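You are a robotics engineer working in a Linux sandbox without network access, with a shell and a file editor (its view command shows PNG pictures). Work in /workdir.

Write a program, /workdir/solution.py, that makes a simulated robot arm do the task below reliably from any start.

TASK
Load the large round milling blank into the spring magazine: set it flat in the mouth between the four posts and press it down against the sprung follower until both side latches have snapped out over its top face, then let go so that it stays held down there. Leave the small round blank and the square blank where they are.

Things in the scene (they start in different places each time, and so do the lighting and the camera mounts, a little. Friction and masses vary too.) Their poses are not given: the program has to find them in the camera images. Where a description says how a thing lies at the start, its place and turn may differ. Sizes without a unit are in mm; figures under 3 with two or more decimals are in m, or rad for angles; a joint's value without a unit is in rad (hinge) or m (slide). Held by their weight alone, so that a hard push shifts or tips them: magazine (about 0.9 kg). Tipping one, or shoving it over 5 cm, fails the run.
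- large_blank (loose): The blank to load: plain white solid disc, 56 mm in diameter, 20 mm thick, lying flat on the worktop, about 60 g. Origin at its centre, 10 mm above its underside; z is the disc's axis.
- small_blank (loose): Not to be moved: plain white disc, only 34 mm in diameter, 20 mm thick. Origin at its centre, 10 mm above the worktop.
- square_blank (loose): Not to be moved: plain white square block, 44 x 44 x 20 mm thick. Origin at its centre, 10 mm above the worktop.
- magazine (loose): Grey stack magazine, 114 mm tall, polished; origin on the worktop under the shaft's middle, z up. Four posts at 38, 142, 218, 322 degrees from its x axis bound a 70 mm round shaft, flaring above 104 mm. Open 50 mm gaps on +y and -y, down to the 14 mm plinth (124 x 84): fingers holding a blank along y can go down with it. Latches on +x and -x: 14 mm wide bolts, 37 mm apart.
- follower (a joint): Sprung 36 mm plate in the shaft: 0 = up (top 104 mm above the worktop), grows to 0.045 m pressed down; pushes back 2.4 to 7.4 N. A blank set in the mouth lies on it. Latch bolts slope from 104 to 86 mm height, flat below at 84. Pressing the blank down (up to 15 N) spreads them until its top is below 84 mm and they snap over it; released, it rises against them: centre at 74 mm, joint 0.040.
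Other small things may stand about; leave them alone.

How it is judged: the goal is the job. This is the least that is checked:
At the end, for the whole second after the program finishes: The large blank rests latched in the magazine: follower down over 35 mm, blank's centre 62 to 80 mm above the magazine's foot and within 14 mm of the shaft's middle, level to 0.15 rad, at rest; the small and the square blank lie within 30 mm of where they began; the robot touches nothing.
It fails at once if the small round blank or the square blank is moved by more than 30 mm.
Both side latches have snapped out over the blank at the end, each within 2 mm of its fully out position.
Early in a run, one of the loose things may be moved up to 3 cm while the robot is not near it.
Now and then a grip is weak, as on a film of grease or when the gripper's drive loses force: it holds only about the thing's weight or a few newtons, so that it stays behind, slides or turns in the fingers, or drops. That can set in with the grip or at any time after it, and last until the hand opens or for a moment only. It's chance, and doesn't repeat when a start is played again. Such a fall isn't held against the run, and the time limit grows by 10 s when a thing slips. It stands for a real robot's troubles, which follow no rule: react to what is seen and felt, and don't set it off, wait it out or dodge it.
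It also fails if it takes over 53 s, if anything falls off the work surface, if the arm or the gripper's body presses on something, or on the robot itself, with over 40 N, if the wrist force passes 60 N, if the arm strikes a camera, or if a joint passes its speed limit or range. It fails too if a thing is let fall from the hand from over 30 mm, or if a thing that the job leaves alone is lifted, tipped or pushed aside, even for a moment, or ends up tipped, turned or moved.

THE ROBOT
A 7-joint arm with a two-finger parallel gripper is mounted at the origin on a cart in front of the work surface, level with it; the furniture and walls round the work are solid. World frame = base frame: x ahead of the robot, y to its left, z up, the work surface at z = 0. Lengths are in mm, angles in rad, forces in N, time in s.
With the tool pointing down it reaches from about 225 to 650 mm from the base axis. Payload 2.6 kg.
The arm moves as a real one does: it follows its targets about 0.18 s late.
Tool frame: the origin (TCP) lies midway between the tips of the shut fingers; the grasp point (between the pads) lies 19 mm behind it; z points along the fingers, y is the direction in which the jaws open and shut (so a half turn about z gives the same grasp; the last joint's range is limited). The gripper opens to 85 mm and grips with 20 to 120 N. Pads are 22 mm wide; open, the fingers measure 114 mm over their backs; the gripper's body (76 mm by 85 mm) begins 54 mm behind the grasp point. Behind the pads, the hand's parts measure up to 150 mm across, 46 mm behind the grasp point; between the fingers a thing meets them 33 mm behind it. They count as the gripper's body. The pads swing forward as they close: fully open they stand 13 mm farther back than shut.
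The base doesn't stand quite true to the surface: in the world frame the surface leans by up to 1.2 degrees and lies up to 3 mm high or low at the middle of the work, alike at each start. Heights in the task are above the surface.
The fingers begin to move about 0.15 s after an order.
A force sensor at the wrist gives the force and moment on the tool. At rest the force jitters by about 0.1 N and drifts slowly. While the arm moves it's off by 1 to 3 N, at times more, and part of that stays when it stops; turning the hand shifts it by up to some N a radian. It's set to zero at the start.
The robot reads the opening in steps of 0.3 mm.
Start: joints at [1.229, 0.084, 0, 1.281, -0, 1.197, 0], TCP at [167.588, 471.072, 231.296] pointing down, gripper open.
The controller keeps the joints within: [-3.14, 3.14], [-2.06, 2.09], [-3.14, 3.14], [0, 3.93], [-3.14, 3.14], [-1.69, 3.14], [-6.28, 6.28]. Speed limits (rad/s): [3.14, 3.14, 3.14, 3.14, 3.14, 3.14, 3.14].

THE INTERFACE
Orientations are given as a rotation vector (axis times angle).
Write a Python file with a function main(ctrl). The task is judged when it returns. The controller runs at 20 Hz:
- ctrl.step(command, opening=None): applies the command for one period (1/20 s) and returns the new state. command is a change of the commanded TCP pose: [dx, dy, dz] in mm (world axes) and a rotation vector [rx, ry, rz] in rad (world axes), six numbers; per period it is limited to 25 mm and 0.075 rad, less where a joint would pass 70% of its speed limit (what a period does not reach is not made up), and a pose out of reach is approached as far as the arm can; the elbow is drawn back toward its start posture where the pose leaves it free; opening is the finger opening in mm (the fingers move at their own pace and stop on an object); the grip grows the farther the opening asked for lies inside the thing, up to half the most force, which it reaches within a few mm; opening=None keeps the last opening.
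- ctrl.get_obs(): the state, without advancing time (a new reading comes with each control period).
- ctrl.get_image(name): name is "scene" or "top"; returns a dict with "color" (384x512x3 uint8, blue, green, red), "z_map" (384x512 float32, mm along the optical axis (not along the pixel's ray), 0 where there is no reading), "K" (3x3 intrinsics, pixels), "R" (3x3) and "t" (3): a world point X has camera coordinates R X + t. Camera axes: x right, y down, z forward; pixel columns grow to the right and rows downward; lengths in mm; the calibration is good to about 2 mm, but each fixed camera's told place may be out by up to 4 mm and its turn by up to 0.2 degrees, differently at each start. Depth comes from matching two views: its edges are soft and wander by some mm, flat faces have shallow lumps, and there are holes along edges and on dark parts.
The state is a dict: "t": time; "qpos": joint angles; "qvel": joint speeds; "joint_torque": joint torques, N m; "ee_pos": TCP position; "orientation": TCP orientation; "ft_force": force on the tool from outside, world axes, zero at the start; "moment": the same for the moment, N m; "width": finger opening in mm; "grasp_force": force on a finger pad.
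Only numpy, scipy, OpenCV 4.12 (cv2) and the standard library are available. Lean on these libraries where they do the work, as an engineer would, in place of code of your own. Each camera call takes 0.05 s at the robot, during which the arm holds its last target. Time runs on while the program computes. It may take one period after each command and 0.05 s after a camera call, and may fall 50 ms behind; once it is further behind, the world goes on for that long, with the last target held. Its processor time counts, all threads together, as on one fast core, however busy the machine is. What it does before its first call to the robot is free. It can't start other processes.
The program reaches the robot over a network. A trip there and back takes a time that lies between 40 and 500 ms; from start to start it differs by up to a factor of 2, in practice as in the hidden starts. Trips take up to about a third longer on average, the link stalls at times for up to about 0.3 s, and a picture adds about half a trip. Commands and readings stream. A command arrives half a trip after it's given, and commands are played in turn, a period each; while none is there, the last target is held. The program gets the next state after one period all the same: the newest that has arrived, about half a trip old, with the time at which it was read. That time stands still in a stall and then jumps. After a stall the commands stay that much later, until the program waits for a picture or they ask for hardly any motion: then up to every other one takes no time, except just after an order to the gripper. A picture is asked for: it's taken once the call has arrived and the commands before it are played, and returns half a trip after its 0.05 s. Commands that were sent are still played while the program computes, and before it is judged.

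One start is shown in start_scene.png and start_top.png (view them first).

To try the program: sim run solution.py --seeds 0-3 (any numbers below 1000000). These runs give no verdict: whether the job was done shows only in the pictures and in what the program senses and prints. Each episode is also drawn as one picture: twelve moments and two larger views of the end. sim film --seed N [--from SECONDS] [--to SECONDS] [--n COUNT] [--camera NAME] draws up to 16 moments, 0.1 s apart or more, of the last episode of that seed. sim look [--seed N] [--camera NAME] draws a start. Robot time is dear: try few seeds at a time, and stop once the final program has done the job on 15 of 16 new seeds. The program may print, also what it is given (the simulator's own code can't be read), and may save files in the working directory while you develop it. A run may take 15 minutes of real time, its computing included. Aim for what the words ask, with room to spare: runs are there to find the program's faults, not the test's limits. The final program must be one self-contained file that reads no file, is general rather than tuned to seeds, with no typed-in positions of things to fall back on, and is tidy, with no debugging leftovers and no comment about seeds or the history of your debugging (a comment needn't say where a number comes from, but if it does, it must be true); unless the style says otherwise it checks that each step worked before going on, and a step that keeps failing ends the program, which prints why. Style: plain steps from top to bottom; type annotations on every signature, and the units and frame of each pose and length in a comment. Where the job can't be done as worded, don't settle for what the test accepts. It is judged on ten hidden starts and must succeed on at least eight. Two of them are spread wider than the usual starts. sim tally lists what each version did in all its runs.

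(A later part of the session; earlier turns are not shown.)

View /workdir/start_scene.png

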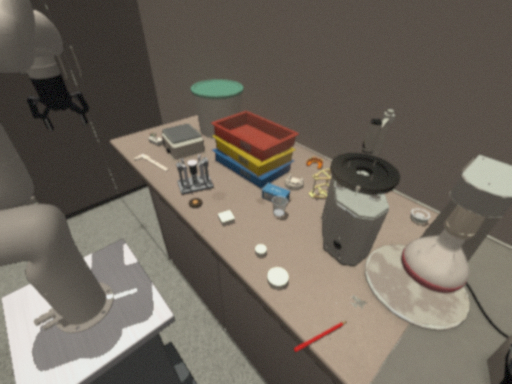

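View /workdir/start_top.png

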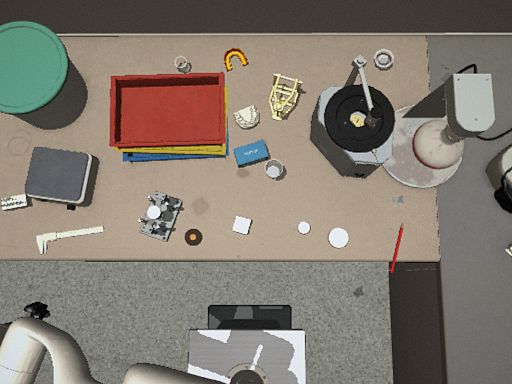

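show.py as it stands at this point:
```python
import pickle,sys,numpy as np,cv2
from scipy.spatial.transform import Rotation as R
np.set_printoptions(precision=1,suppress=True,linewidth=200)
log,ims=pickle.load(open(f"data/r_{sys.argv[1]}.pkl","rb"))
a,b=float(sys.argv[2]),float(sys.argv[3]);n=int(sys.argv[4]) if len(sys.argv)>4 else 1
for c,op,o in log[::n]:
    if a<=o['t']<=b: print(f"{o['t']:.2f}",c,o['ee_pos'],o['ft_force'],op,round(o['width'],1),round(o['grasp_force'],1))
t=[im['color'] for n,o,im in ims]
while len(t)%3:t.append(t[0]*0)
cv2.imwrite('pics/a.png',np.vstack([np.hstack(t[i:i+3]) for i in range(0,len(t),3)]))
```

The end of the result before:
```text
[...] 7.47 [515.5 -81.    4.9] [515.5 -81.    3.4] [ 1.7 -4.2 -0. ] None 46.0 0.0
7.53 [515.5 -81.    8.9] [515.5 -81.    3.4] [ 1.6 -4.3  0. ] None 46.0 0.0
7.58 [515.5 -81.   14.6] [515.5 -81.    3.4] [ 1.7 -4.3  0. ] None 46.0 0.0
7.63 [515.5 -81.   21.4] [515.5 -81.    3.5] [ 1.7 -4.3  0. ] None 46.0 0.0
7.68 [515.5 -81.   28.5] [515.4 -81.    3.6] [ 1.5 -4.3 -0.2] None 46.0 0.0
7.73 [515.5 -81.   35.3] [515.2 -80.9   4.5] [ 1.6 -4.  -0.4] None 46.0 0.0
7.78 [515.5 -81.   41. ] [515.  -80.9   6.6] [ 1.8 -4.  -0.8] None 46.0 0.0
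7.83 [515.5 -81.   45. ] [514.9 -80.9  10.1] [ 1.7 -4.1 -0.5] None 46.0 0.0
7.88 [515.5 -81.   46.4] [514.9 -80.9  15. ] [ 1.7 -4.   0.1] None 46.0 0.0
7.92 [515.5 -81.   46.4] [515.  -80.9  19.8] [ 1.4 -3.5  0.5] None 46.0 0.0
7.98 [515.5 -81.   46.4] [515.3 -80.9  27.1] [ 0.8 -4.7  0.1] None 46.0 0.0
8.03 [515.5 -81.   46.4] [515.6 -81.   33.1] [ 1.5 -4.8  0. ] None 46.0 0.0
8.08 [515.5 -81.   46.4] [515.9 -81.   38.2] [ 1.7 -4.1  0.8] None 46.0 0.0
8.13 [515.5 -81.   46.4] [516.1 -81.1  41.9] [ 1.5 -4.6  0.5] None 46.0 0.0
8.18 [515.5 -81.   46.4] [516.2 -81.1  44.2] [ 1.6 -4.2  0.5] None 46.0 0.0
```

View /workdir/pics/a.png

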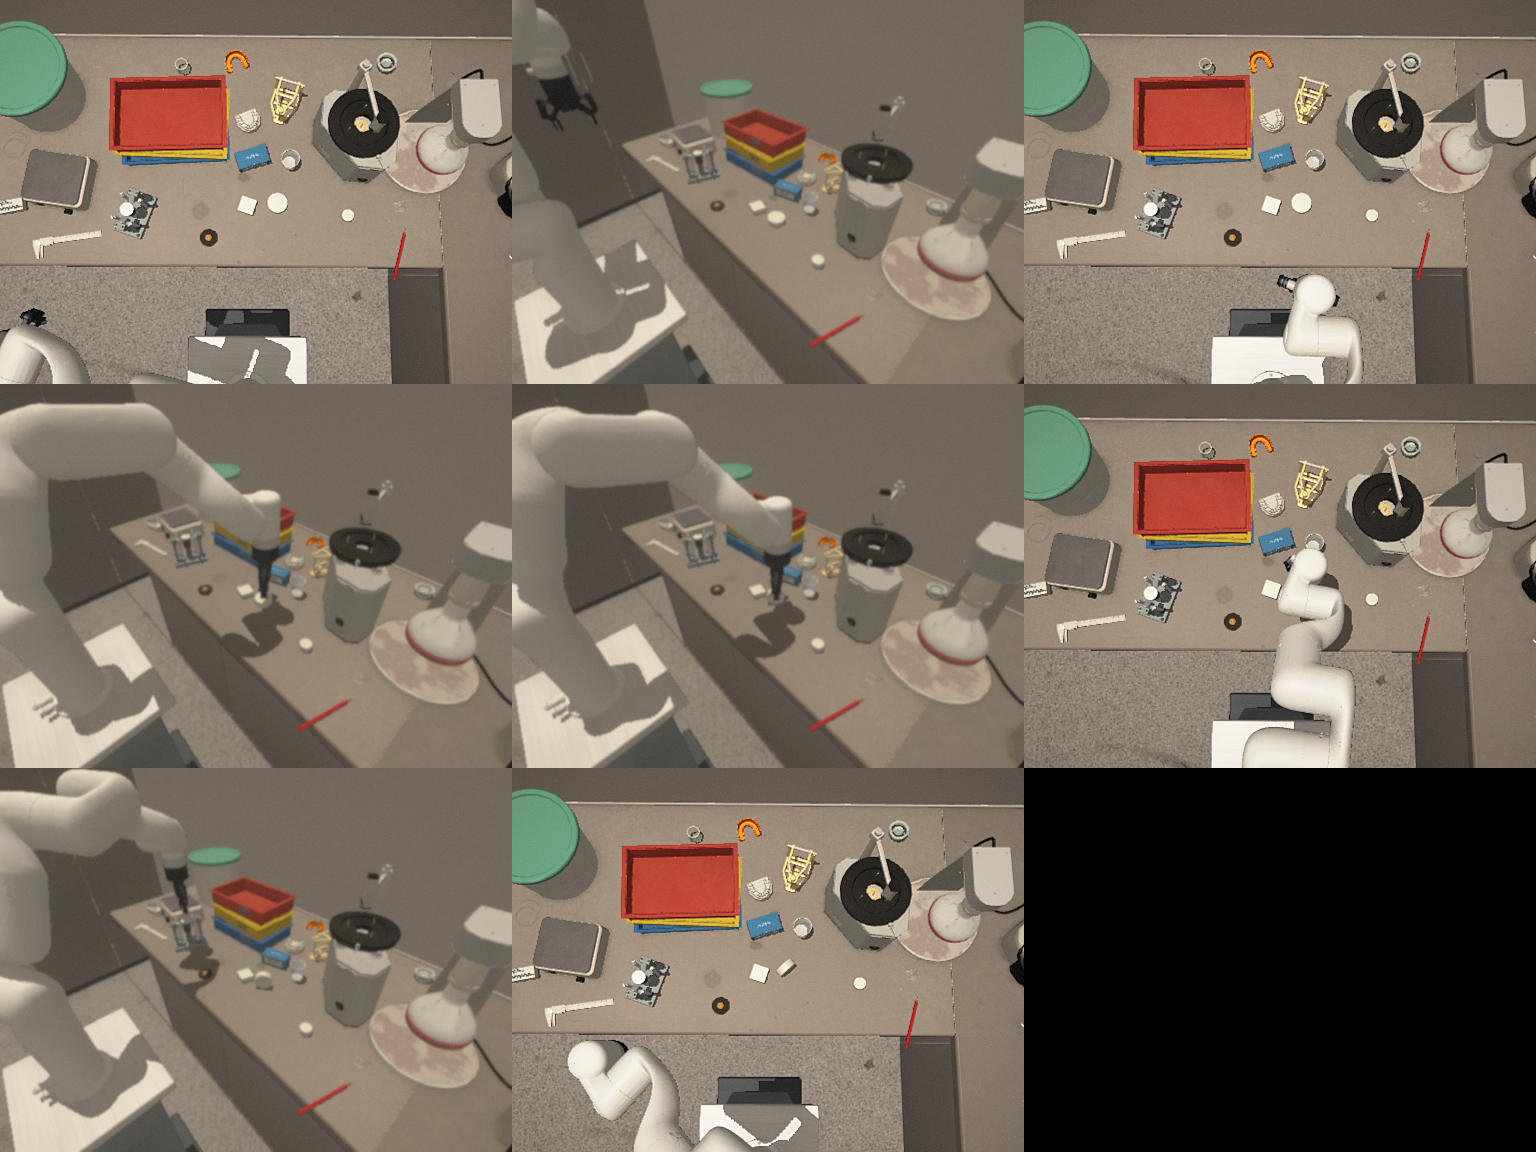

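```bash
cd /workdir; python3 show.py 2a57833a 5.7 7.2; cat > v4.py <<'E'
import pickle,sys,numpy as np,cv2
from scipy.spatial.transform import Rotation as R
rows=[]
for tag in sys.argv[1:]:
  log,ims=pickle.load(open(f"data/r_{tag}.pkl","rb"))
  t=[]
  for k in (1,2,3,4,6):
    n,o,im=ims[k];r=R.from_rotvec(o['orientation']);w=o['width'];print(k,o['ee_pos'],r.apply([0,0,1]),r.apply([0,1,0]))
    def pr(p):
        q=im['K']@(im['R']@(o['ee_pos']+r.apply(p))+im['t']);return q[:2]/q[2]
    c=np.clip(np.round(pr([0,0,-40])).astype(int),40,340)
    a=cv2.resize(im['color'][c[1]-40:c[1]+40,c[0]-40:c[0]+40],None,fx=5,fy=5,interpolation=cv2.INTER_CUBIC)
    a=(255*(a/255)**.6).astype('u1')
    back=56.9-np.sqrt(57.15**2-(w/2-5.5)**2)
    for p in ([0,0,0],[0,w/2,-back],[0,-w/2,-back],[0,0,-73],[0,0,-160],[0,0,-300]):
        cv2.circle(a,tuple(((pr(p)-c+40.5)*5).astype(int)),3,(0,0,255),-1)
    t.append(a)
  rows.append(np.hstack(t))
cv2.imwrite('pics/a.png',np.vstack(rows))
E
python3 v4.py 341bcade 2a57833a
```

View /workdir/pics/a.png

```bash
cd /workdir; sim film --seed 1 --from 5.4 --to 7.6 --n 12 --camera scene
```

```text
5.70 [ 455.5 -141.    11.5] [ 455.6 -141.    31.1] [-1.7 -0.4 -0.3] None 80.0 0.0
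5.75 [ 455.5 -141.     8.9] [ 455.6 -141.    27.3] [-1.4  0.6 -0.2] None 80.0 0.0
5.80 [ 455.5 -141.     6.8] [ 455.6 -141.    23.5] [-1.3 -0.2 -0.1] None 80.0 0.0
5.85 [ 455.5 -141.     5.2] [ 455.5 -141.    19.9] [-1.6 -0.2 -0.1] None 80.0 0.0
5.90 [ 455.5 -141.     4.2] [ 455.5 -141.    16.6] [-1.9  0.1 -0.1] None 80.0 0.0
5.95 [ 455.5 -141.     3.9] [ 455.4 -141.    13.5] [-2.  -0.1 -0.4] None 80.0 0.0
6.00 [ 455.5 -141.     3.9] [ 455.5 -141.    10.9] [-3.6 -1.5 12.2] None 80.0 6.7
6.05 [ 455.5 -141.     3.9] [ 457.2 -142.    10.2] [-2.8 -3.7 16.8] None 80.0 8.1
6.10 [ 455.5 -141.     3.9] [ 458.5 -143.     9.8] [-2.3 -4.  17. ] None 80.0 8.4
6.15 [ 455.5 -141.     3.9] [ 459.4 -143.6    9.5] [-0.5 -3.5 15.7] None 80.0 8.0
6.20 [ 455.5 -141.     3.9] [ 459.9 -143.6    9.1] [ 0.4 -2.1 11. ] None 80.0 5.2
6.25 [ 455.5 -141.     3.9] [ 458.5 -142.7    7.6] [-1.4  0.2  0.9] None 80.0 0.2
6.30 [ 455.5 -141.     3.9] [ 456.8 -141.8    5.8] [-1.4 -0.3  0.2] None 80.0 0.4
6.35 [ 455.5 -141.     3.9] [ 456.1 -141.3    4.8] [-1.7 -0.4  0.1] None 80.0 0.2
6.40 [ 455.5 -141.     3.9] [ 455.8 -141.2    4.3] [-1.4 -0.3  0.5] None 80.0 0.2
6.45 [ 455.5 -141.     3.9] [ 455.7 -141.1    4.2] [-1.4 -0.4  0.4] 46.0 80.0 0.2
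6.50 [ 455.5 -141.     3.9] [ 455.7 -141.1    4.1] [-1.3 -0.4  0.4] 46.0 80.0 0.2
6.55 [ 455.5 -141.     3.9] [ 455.7 -141.1    4. ] [-1.3 -0.4  0.5] 46.0 80.0 0.2
6.60 [ 455.5 -141.     3.9] [ 455.7 -141.1    4. ] [-1.2 -0.3  0.4] 46.0 80.0 0.2
6.65 [ 455.5 -141.     3.9] [ 455.7 -141.1    4. ] [-1.4 -0.4  0.5] 46.0 80.0 0.2
6.70 [ 455.5 -141.     3.9] [ 455.7 -141.1    4. ] [-1.4 -0.5  0.3] 46.0 75.5 0.1
6.75 [ 455.5 -141.     3.9] [ 455.6 -141.1    4. ] [-1.3 -0.3  0.2] 46.0 68.7 0.1
6.80 [ 455.5 -141.     3.9] [ 455.6 -141.1    3.9] [-1.5 -0.3 -0.2] 46.0 61.6 0.0
6.85 [ 455.5 -141.     3.9] [ 455.5 -141.     3.9] [-1.4 -0.2 -0. ] 46.0 54.1 0.0
6.90 [ 455.5 -141.     3.9] [ 455.5 -141.     3.9] [-1.4 -0.3 -0.1] 46.0 47.0 0.0
6.95 [ 455.5 -141.     3.9] [ 455.5 -141.     3.9] [-1.4 -0.2  0. ] None 46.0 0.0
7.00 [ 455.5 -141.     3.9] [ 455.5 -141.     3.9] [-1.4 -0.2  0.1] None 46.0 0.0
7.05 [ 455.5 -141.     3.9] [ 455.5 -141.     3.9] [-1.3 -0.3 -0. ] None 46.0 0.0
7.10 [ 455.5 -141.     3.9] [ 455.5 -141.     3.9] [-1.4 -0.3  0.1] None 46.0 0.0
7.15 [ 455.5 -141.     5.3] [ 455.5 -141.     3.9] [-1.3 -0.3  0.2] None 46.0 0.0
7.20 [ 455.5 -141.     9.3] [ 455.5 -141.     3.9] [-1.4 -0.3  0.2] None 46.0 0.0
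1 [167.58891424 471.07197176 231.29617482] [-1.84806253e-07  5.69891352e-07 -1.00000000e+00] [ 9.42153914e-01 -3.35180552e-01 -3.65132433e-07]
2 [279.91869132 -79.83126201 160.52067332] [ 0.00370152 -0.01140671 -0.99992809] [-0.33678495 -0.94153373  0.00949387]
3 [515.44669716 -81.00173366  61.38633033] [ 0.00375955 -0.01147364 -0.99992711] [-0.7452935  -0.66671891  0.00484808]
4 [515.61393187 -81.01852286  46.45614338] [ 0.00430303 -0.01149302 -0.99992469] [-0.74539091 -0.66661274  0.0044543 ]
6 [483.36883652 317.98686084 136.71887553] [ 0.00384493 -0.01143944 -0.99992718] [-0.31223069 -0.94995712  0.00966717]
1 [167.58995802 471.07161771 231.29481613] [ 1.36264663e-06 -1.42321043e-06 -1.00000000e+00] [ 9.42152960e-01 -3.35183233e-01  1.76085783e-06]
2 [ 279.91097856 -138.80467501  161.08842088] [ 0.00419139 -0.01043129 -0.99993681] [ 0.34350521 -0.93908355  0.01123633]
3 [ 455.39626503 -140.9872857    61.78795751] [ 0.0041394  -0.01049651 -0.99993634] [ 0.35237521 -0.93579081  0.01128188]
4 [ 455.6341264  -141.03234759   46.85198543] [ 0.00488534 -0.01055146 -0.9999324 ] [ 0.3523101  -0.93581148  0.01159611]
6 [509.030263   257.92805831 137.88246539] [ 0.00435272 -0.01043519 -0.99993608] [ 0.35242884 -0.93577039  0.01129969]
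```

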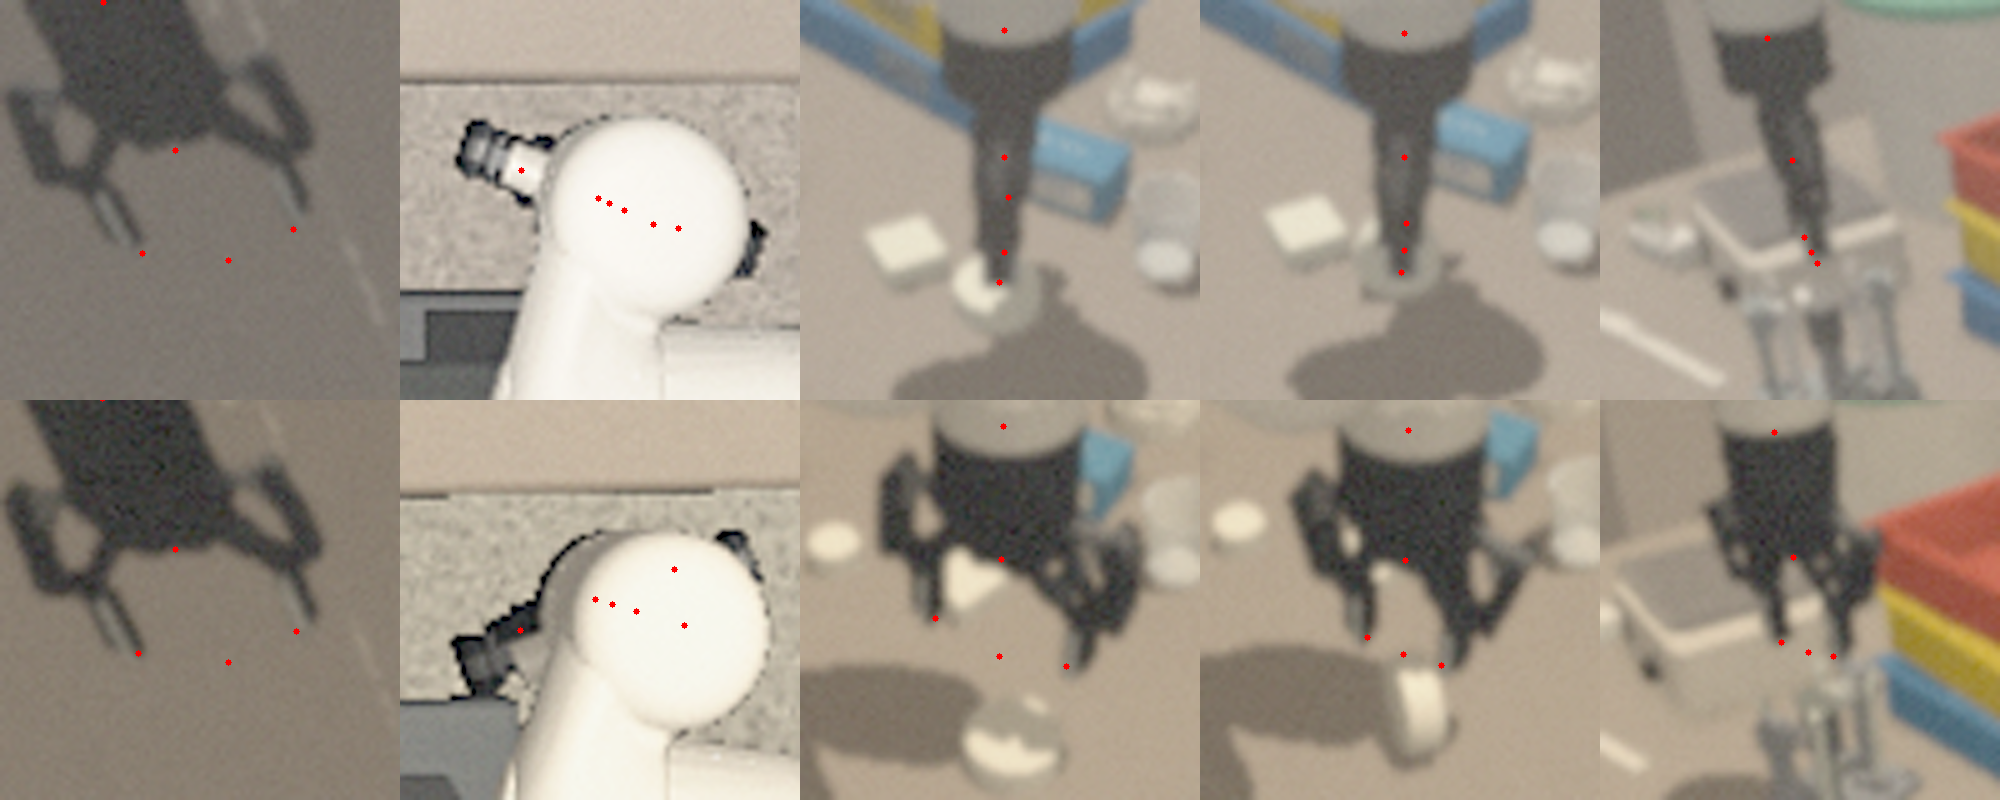

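```text
picture: /workdir/pics/part_0_1.png
```

View /workdir/pics/part_0_1.png

```bash
cd /workdir; cat > v5.py <<'E'
import pickle,sys,numpy as np,cv2
from scipy.spatial.transform import Rotation as R
rows=[]
for tag,b in (("341bcade",[515.5,-81,21.4]),("2a57833a",[455.5,-141,21.9])):
  log,ims=pickle.load(open(f"data/r_{tag}.pkl","rb"))
  t=[]
  for k in (0,1,2,3):
    n,o,im=ims[k]
    def pr(p):
        q=im['K']@(im['R']@(np.array(b)+p)+im['t']);return q[:2]/q[2]
    c=np.round(pr([0,0,0])).astype(int)
    a=cv2.resize(im['color'][c[1]-40:c[1]+40,c[0]-40:c[0]+40],None,fx=5,fy=5,interpolation=cv2.INTER_CUBIC)
    for an in np.arange(0,6.28,.4):
        cv2.circle(a,tuple(((pr([28*np.cos(an),28*np.sin(an),0])-c+40.5)*5).astype(int)),2,(0,0,255),-1)
    t.append(a)
  rows.append(np.hstack(t))
cv2.imwrite('pics/a.png',np.vstack(rows))
E
python3 v5.py
```

View /workdir/pics/a.png

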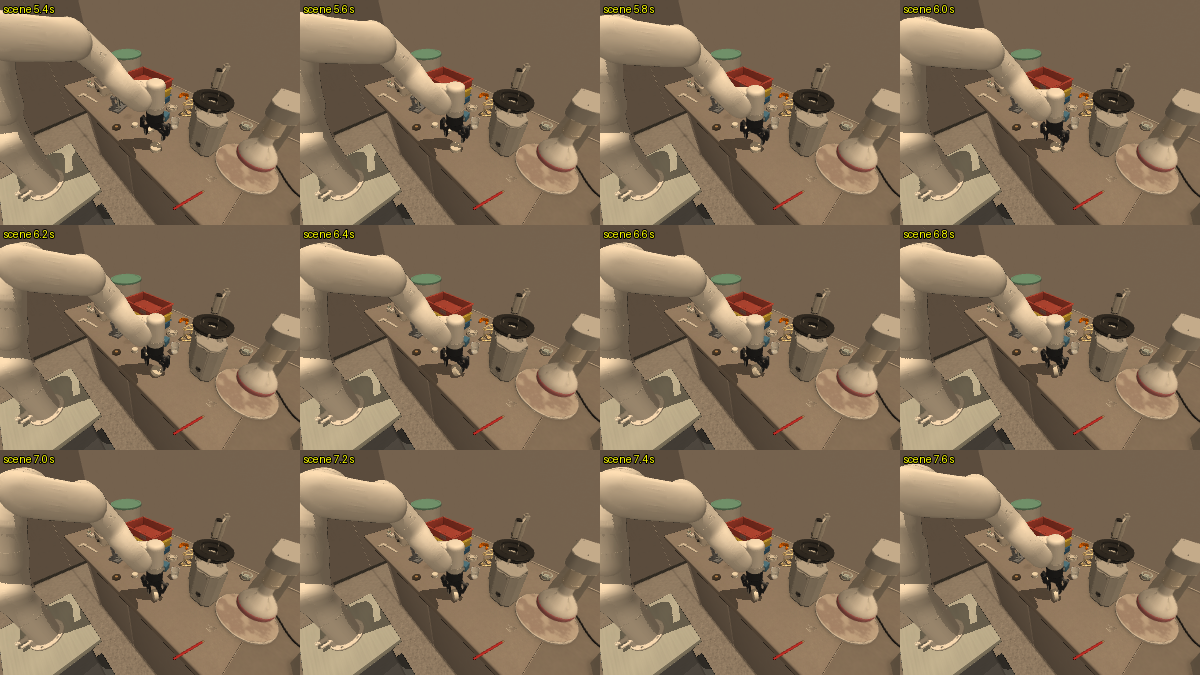

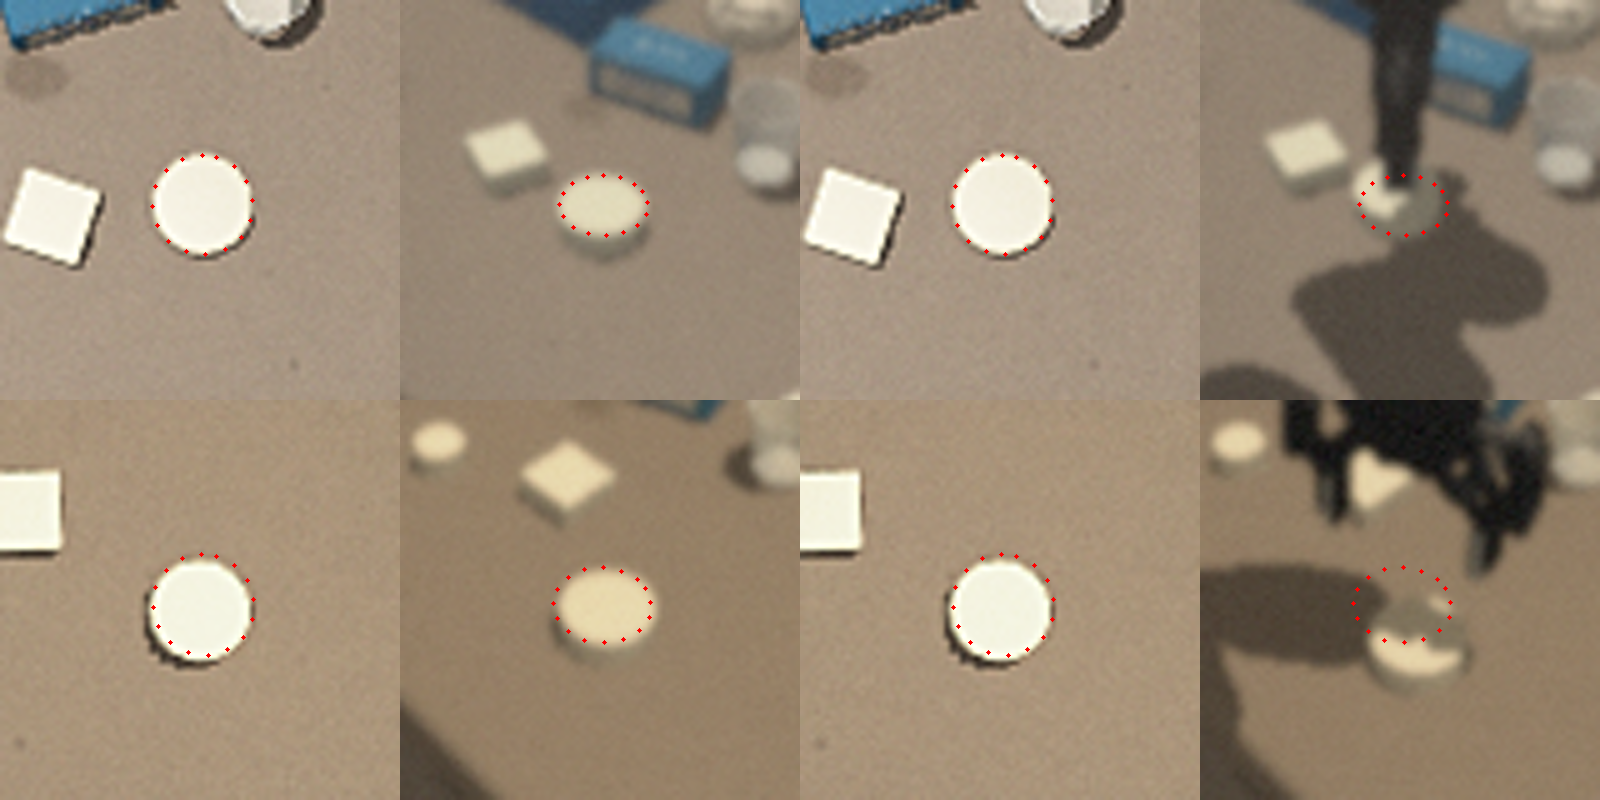

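```bash
cd /workdir; sim film --seed 1 --from 3.2 --to 4.7 --n 16 --camera scene;  sim film --seed 0 --from 3.2 --to 4.7 --n 16 --camera scene; python3 show.py 2a57833a 3.2 4.7 2;python3 show.py 341bcade 3.2 4.7 2
```

```text
picture: /workdir/pics/part_1_1.png
picture: /workdir/pics/part_2_0.png
3.38 [ 281.6 -139.   160.2] [ 279.9 -138.9  161. ] [-1.5 -0.2 -0.1] None 80.0 0.0
3.48 [ 293.  -139.1  153.7] [ 280.  -139.   161.1] [-1.5 -0.   0.1] None 80.0 0.0
3.58 [ 313.1 -139.4  142.3] [ 280.9 -139.1  160.6] [-2.2 -0.2 -0.2] None 80.0 0.0
3.68 [ 339.  -139.7  127.7] [ 287.2 -139.2  157.6] [-2.7 -0.3 -0.3] None 80.0 0.0
3.78 [ 367.8 -140.   111.5] [ 301.1 -139.3  150.3] [-1.8  0.4  0.7] None 80.0 0.0
3.88 [ 396.5 -140.3   95.2] [ 321.8 -139.4  139.1] [-2.4 -0.5 -0.1] None 80.0 0.0
3.98 [ 422.4 -140.6   80.6] [ 347.2 -139.7  125. ] [-2.4  0.3 -0.3] None 80.0 0.0
4.08 [ 442.5 -140.9   69.2] [ 374.8 -140.1  109.6] [-1.6 -0.5  0.2] None 80.0 0.0
4.18 [ 453.9 -141.    62.7] [ 401.8 -140.7   94.2] [-1.6 -0.5 -0. ] None 80.0 0.0
4.28 [ 455.5 -141.    61.9] [ 425.3 -141.    80.5] [-0.5 -0.1 -0.6] None 80.0 0.0
4.38 [ 455.5 -141.    61.9] [ 442.3 -140.9   70. ] [-0.5  0.1  0.2] None 80.0 0.0
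4.48 [ 455.5 -141.    61.9] [ 450.9 -140.7   64.2] [-1.  -0.1 -0.1] None 80.0 0.0
4.58 [ 455.5 -141.    61.9] [ 453.9 -140.8   62.2] [-1.2 -0.4  0.2] None 80.0 0.0
3.33 [281.6 -80.  159.9] [280.  -80.  160.5] [ 2.3 -3.3 -0.1] None 80.0 0.0
3.42 [293.  -80.1 155. ] [280.  -80.  160.5] [ 2.3 -3.2 -0.1] None 80.0 0.0
3.52 [313.7 -80.1 146.3] [280.3 -80.1 160.4] [ 2.  -3.1 -0.1] None 80.0 0.0
3.62 [341.1 -80.3 134.8] [284.3 -80.1 159. ] [ 1.  -3.4 -0.4] None 80.0 0.0
3.73 [372.7 -80.4 121.5] [295.7 -80.2 154.8] [ 0.4 -3.4  0.5] None 80.0 0.0
3.83 [406.2 -80.5 107.4] [314.9 -80.2 147.3] [ 2.5 -3.6  0.6] None 80.0 0.0
3.92 [439.  -80.7  93.6] [340.6 -80.4 137.1] [ 1.2 -3.2 -0.3] None 80.0 0.0
4.03 [468.8 -80.8  81.1] [370.7 -80.7 124.8] [ 1.2 -2.8  0.4] None 80.0 0.0
4.12 [493.1 -80.9  70.9] [403.  -81.1 111.3] [ 2.  -5.3 -0.4] None 80.0 0.0
4.22 [509.5 -81.   64. ] [435.  -81.3  97.6] [ 2.3 -5.3  0.4] None 80.0 0.0
4.33 [515.5 -81.   61.4] [464.2 -81.4  84.8] [ 1.7 -4.2  0.1] None 80.0 0.0
4.42 [515.5 -81.   61.4] [488.1 -81.2  74. ] [ 1.6 -4.4 -0.6] None 80.0 0.0
4.53 [515.5 -81.   61.4] [504.2 -81.   66.4] [ 3.  -3.7 -0.8] None 80.0 0.0
4.62 [515.5 -81.   61.4] [511.6 -80.8  62.7] [ 2.4 -4.7 -0.3] None 80.0 0.0
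```

```bash
cd /workdir; python3 -c "
import cv2,numpy as np
o=[]
for f in ['part_1_1','part_2_0']:
    a=cv2.imread(f'pics/{f}.png');t=[cv2.resize(a[r*225+105:r*225+165,c*300+125:c*300+185],None,fx=3,fy=3,interpolation=cv2.INTER_CUBIC) for r in range(4) for c in range(4)]
    o+=[np.hstack(t[:8]),np.hstack(t[8:])]
cv2.imwrite('pics/a.png',np.vstack(o))"
```

View /workdir/pics/a.png

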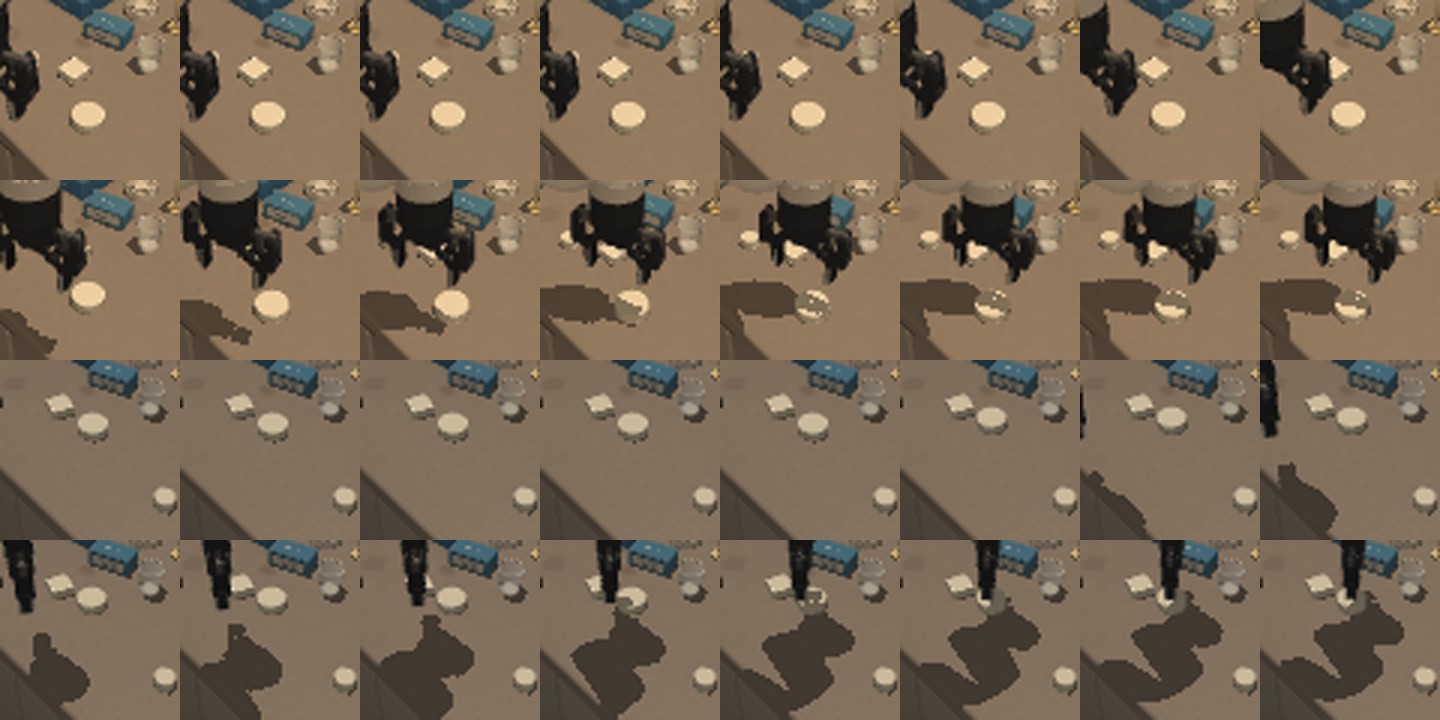

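```bash
cd /workdir; cat > v6.py <<'E'
import pickle,numpy as np,cv2,solution as S
from scipy import ndimage
def viz(h,lo,hi): return cv2.applyColorMap(np.clip((h-lo)/(hi-lo)*255,0,255).astype('u1'),cv2.COLORMAP_TURBO)
rows=[]
def row(a,b,c,H,top):
    A=S.View(a,np.zeros(3),None);B=S.View(b,np.zeros(3),A.plane)
    c=np.array(c,float);t=[]
    hs=[v.rectify(v.height,c-90,np.array([179.,179]),H,1.) for v in (A,B)]
    hole=B.rectify((b['z_map']<=0).astype('f4'),c-90,np.array([179.,179]),H,1.)
    t=[viz(h,-5,top) for h in hs]+[viz(hs[1]-hs[0],-top/2,top/2)]
    t[1][hole>.5]=255
    return np.hstack(t)
r0=pickle.load(open("data/r_341bcade.pkl","rb"))[1];r1=pickle.load(open("data/r_2a57833a.pkl","rb"))[1]
P=[pickle.load(open(f"data/p{k}.pkl","rb"))[1] for k in range(4)]
rows=[np.hstack([row(r0[1][2],r0[3][2],(514,-81),20,45),row(r0[1][2],r0[6][2],(483,318),80,140)]),
np.hstack([row(r1[1][2],r1[3][2],(457,-144),20,45),row(r1[1][2],r1[6][2],(513,257),80,140)]),
np.hstack([row(P[1][1][1],P[1][3][1],(548,-54),20,45),row(P[1][1][1],P[1][3][1],(520,180),80,140)]),
np.hstack([row(P[3][1][1],P[3][3][1],(488,-3),20,45),row(P[3][1][1],P[3][3][1],(455,193),80,140)])]
cv2.imwrite('pics/a.png',cv2.resize(np.vstack(rows),None,fx=1.5,fy=1.5))
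E
python3 v6.py
```

View /workdir/pics/a.png

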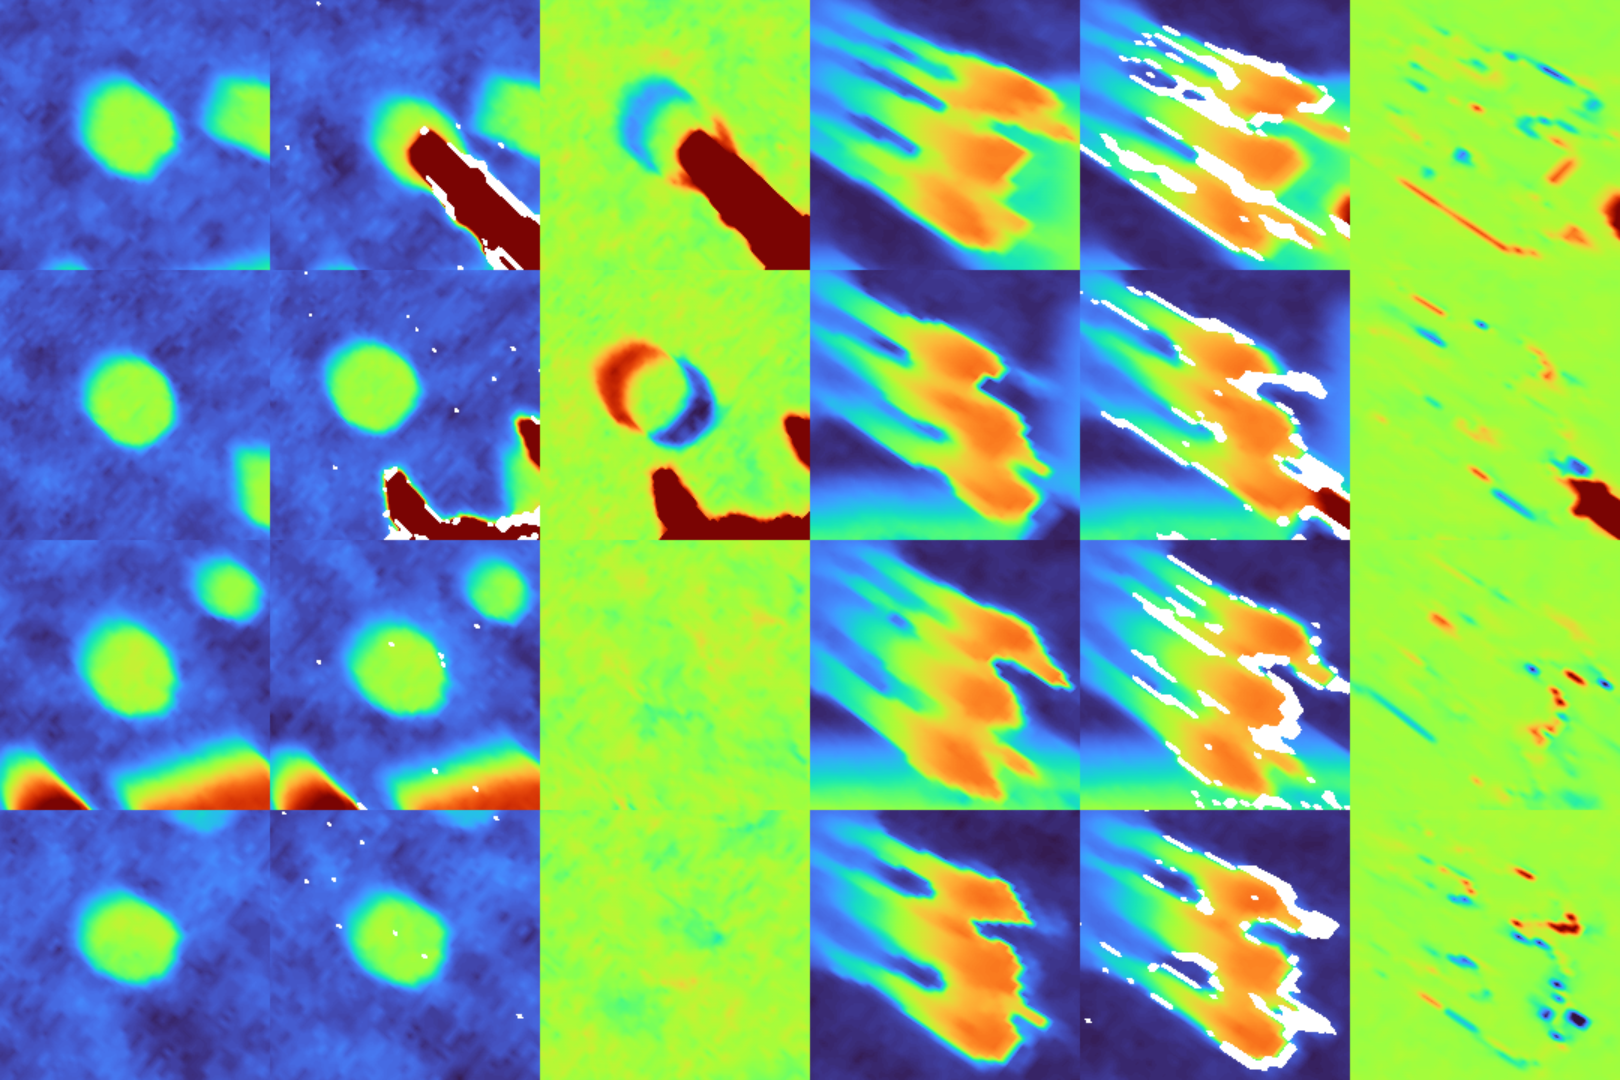

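```bash
cd /workdir; cat > v7.py <<'E'
import pickle,numpy as np,cv2,solution as S,io,contextlib
P=[pickle.load(open(f"data/p{k}.pkl","rb"))[1] for k in range(4)]
for k in range(4):
  for n,im in P[k]:
    if n!='top':continue
    v=S.View(im,np.zeros(3),None)
    with contextlib.redirect_stdout(io.StringIO()):
        m=S.find_magazine(v,S.WORK_CENTRE,S.WORK_SPAN);f=S.find_disc(v,18,104,m.centre,10)
    h=v.rectify(v.height,f-80,np.array([160.,160]),104,1.);s=''
    for th in (70,85,92,97):
        p=np.argwhere((h>th)&(h<135))-80.;u,w=S.along(p,m.yaw)
        a,b=(p[(abs(u-e)<15)&(abs(w)<24)].mean(0) for e in (55,-55))
        s+=f"  {th}: {np.round((a+b)/2,1)} {np.degrees(np.arctan2(*(a-b)[::-1])):.1f}"
    print(k,s, np.median(h[28:34,74:86]).round(1),np.median(h[74:86,74:86]).round(1))
E
python3 v7.py
```

```text
0   70: [-0.2 -2.9] 20.2  85: [-0.  -2.6] 20.0  92: [ 0.1 -2.5] 20.0  97: [-0.  -2.7] 20.0 22.6 104.1
0   70: [-1.  -3.1] 19.2  85: [-0.9 -2.5] 19.4  92: [-0.6 -2.3] 19.3  97: [-0.4 -2.1] 19.0 23.1 102.8
0   70: [ 0.  -2.4] 20.3  85: [ 0.3 -2. ] 20.3  92: [ 0.5 -2. ] 19.8  97: [ 0.6 -1.9] 19.4 28.0 103.9
1   70: [-1.4 -5.1] -18.0  85: [-1.1 -5.3] -17.9  92: [-1.1 -5.3] -18.0  97: [-1.1 -5.2] -17.7 97.2 104.8
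1   70: [-1.8 -5.2] -18.2  85: [-1.9 -5.2] -19.0  92: [-1.8 -5.4] -19.5  97: [-1.7 -5.4] -19.6 96.7 105.8
1   70: [-0.8 -4.7] -18.6  85: [-0.5 -5. ] -19.5  92: [-0.4 -5.3] -19.1  97: [-0.4 -5.4] -19.3 91.5 104.2
2   70: [-1.1 -4.9] -19.7  85: [-0.8 -4.4] -19.6  92: [-0.6 -4.3] -19.5  97: [-0.6 -4.3] -19.5 94.4 106.1
2   70: [-1.7 -5. ] -18.3  85: [-1.4 -4.6] -18.3  92: [-1.4 -4.6] -18.4  97: [-1.4 -4.4] -18.4 99.6 105.0
2   70: [-0.9 -5.2] -17.1  85: [-0.6 -5.1] -16.3  92: [-0.4 -4.9] -16.4  97: [-0.3 -4.8] -16.5 95.4 105.0
3   70: [-1.6 -1.8] 4.4  85: [-1.7 -1.7] 4.5  92: [-1.9 -1.3] 4.7  97: [-1.9 -1.1] 5.4 106.6 104.6
3   70: [-1.2 -1.8] 5.2  85: [-1.  -1.9] 4.8  92: [-1.  -2.1] 4.7  97: [-1.1 -1.8] 4.9 107.3 102.8
3   70: [-2.3 -1.5] 5.6  85: [-2.4 -1.3] 5.6  92: [-2.5 -1.1] 5.7  97: [-2.8 -0.9] 5.8 107.6 103.2
```

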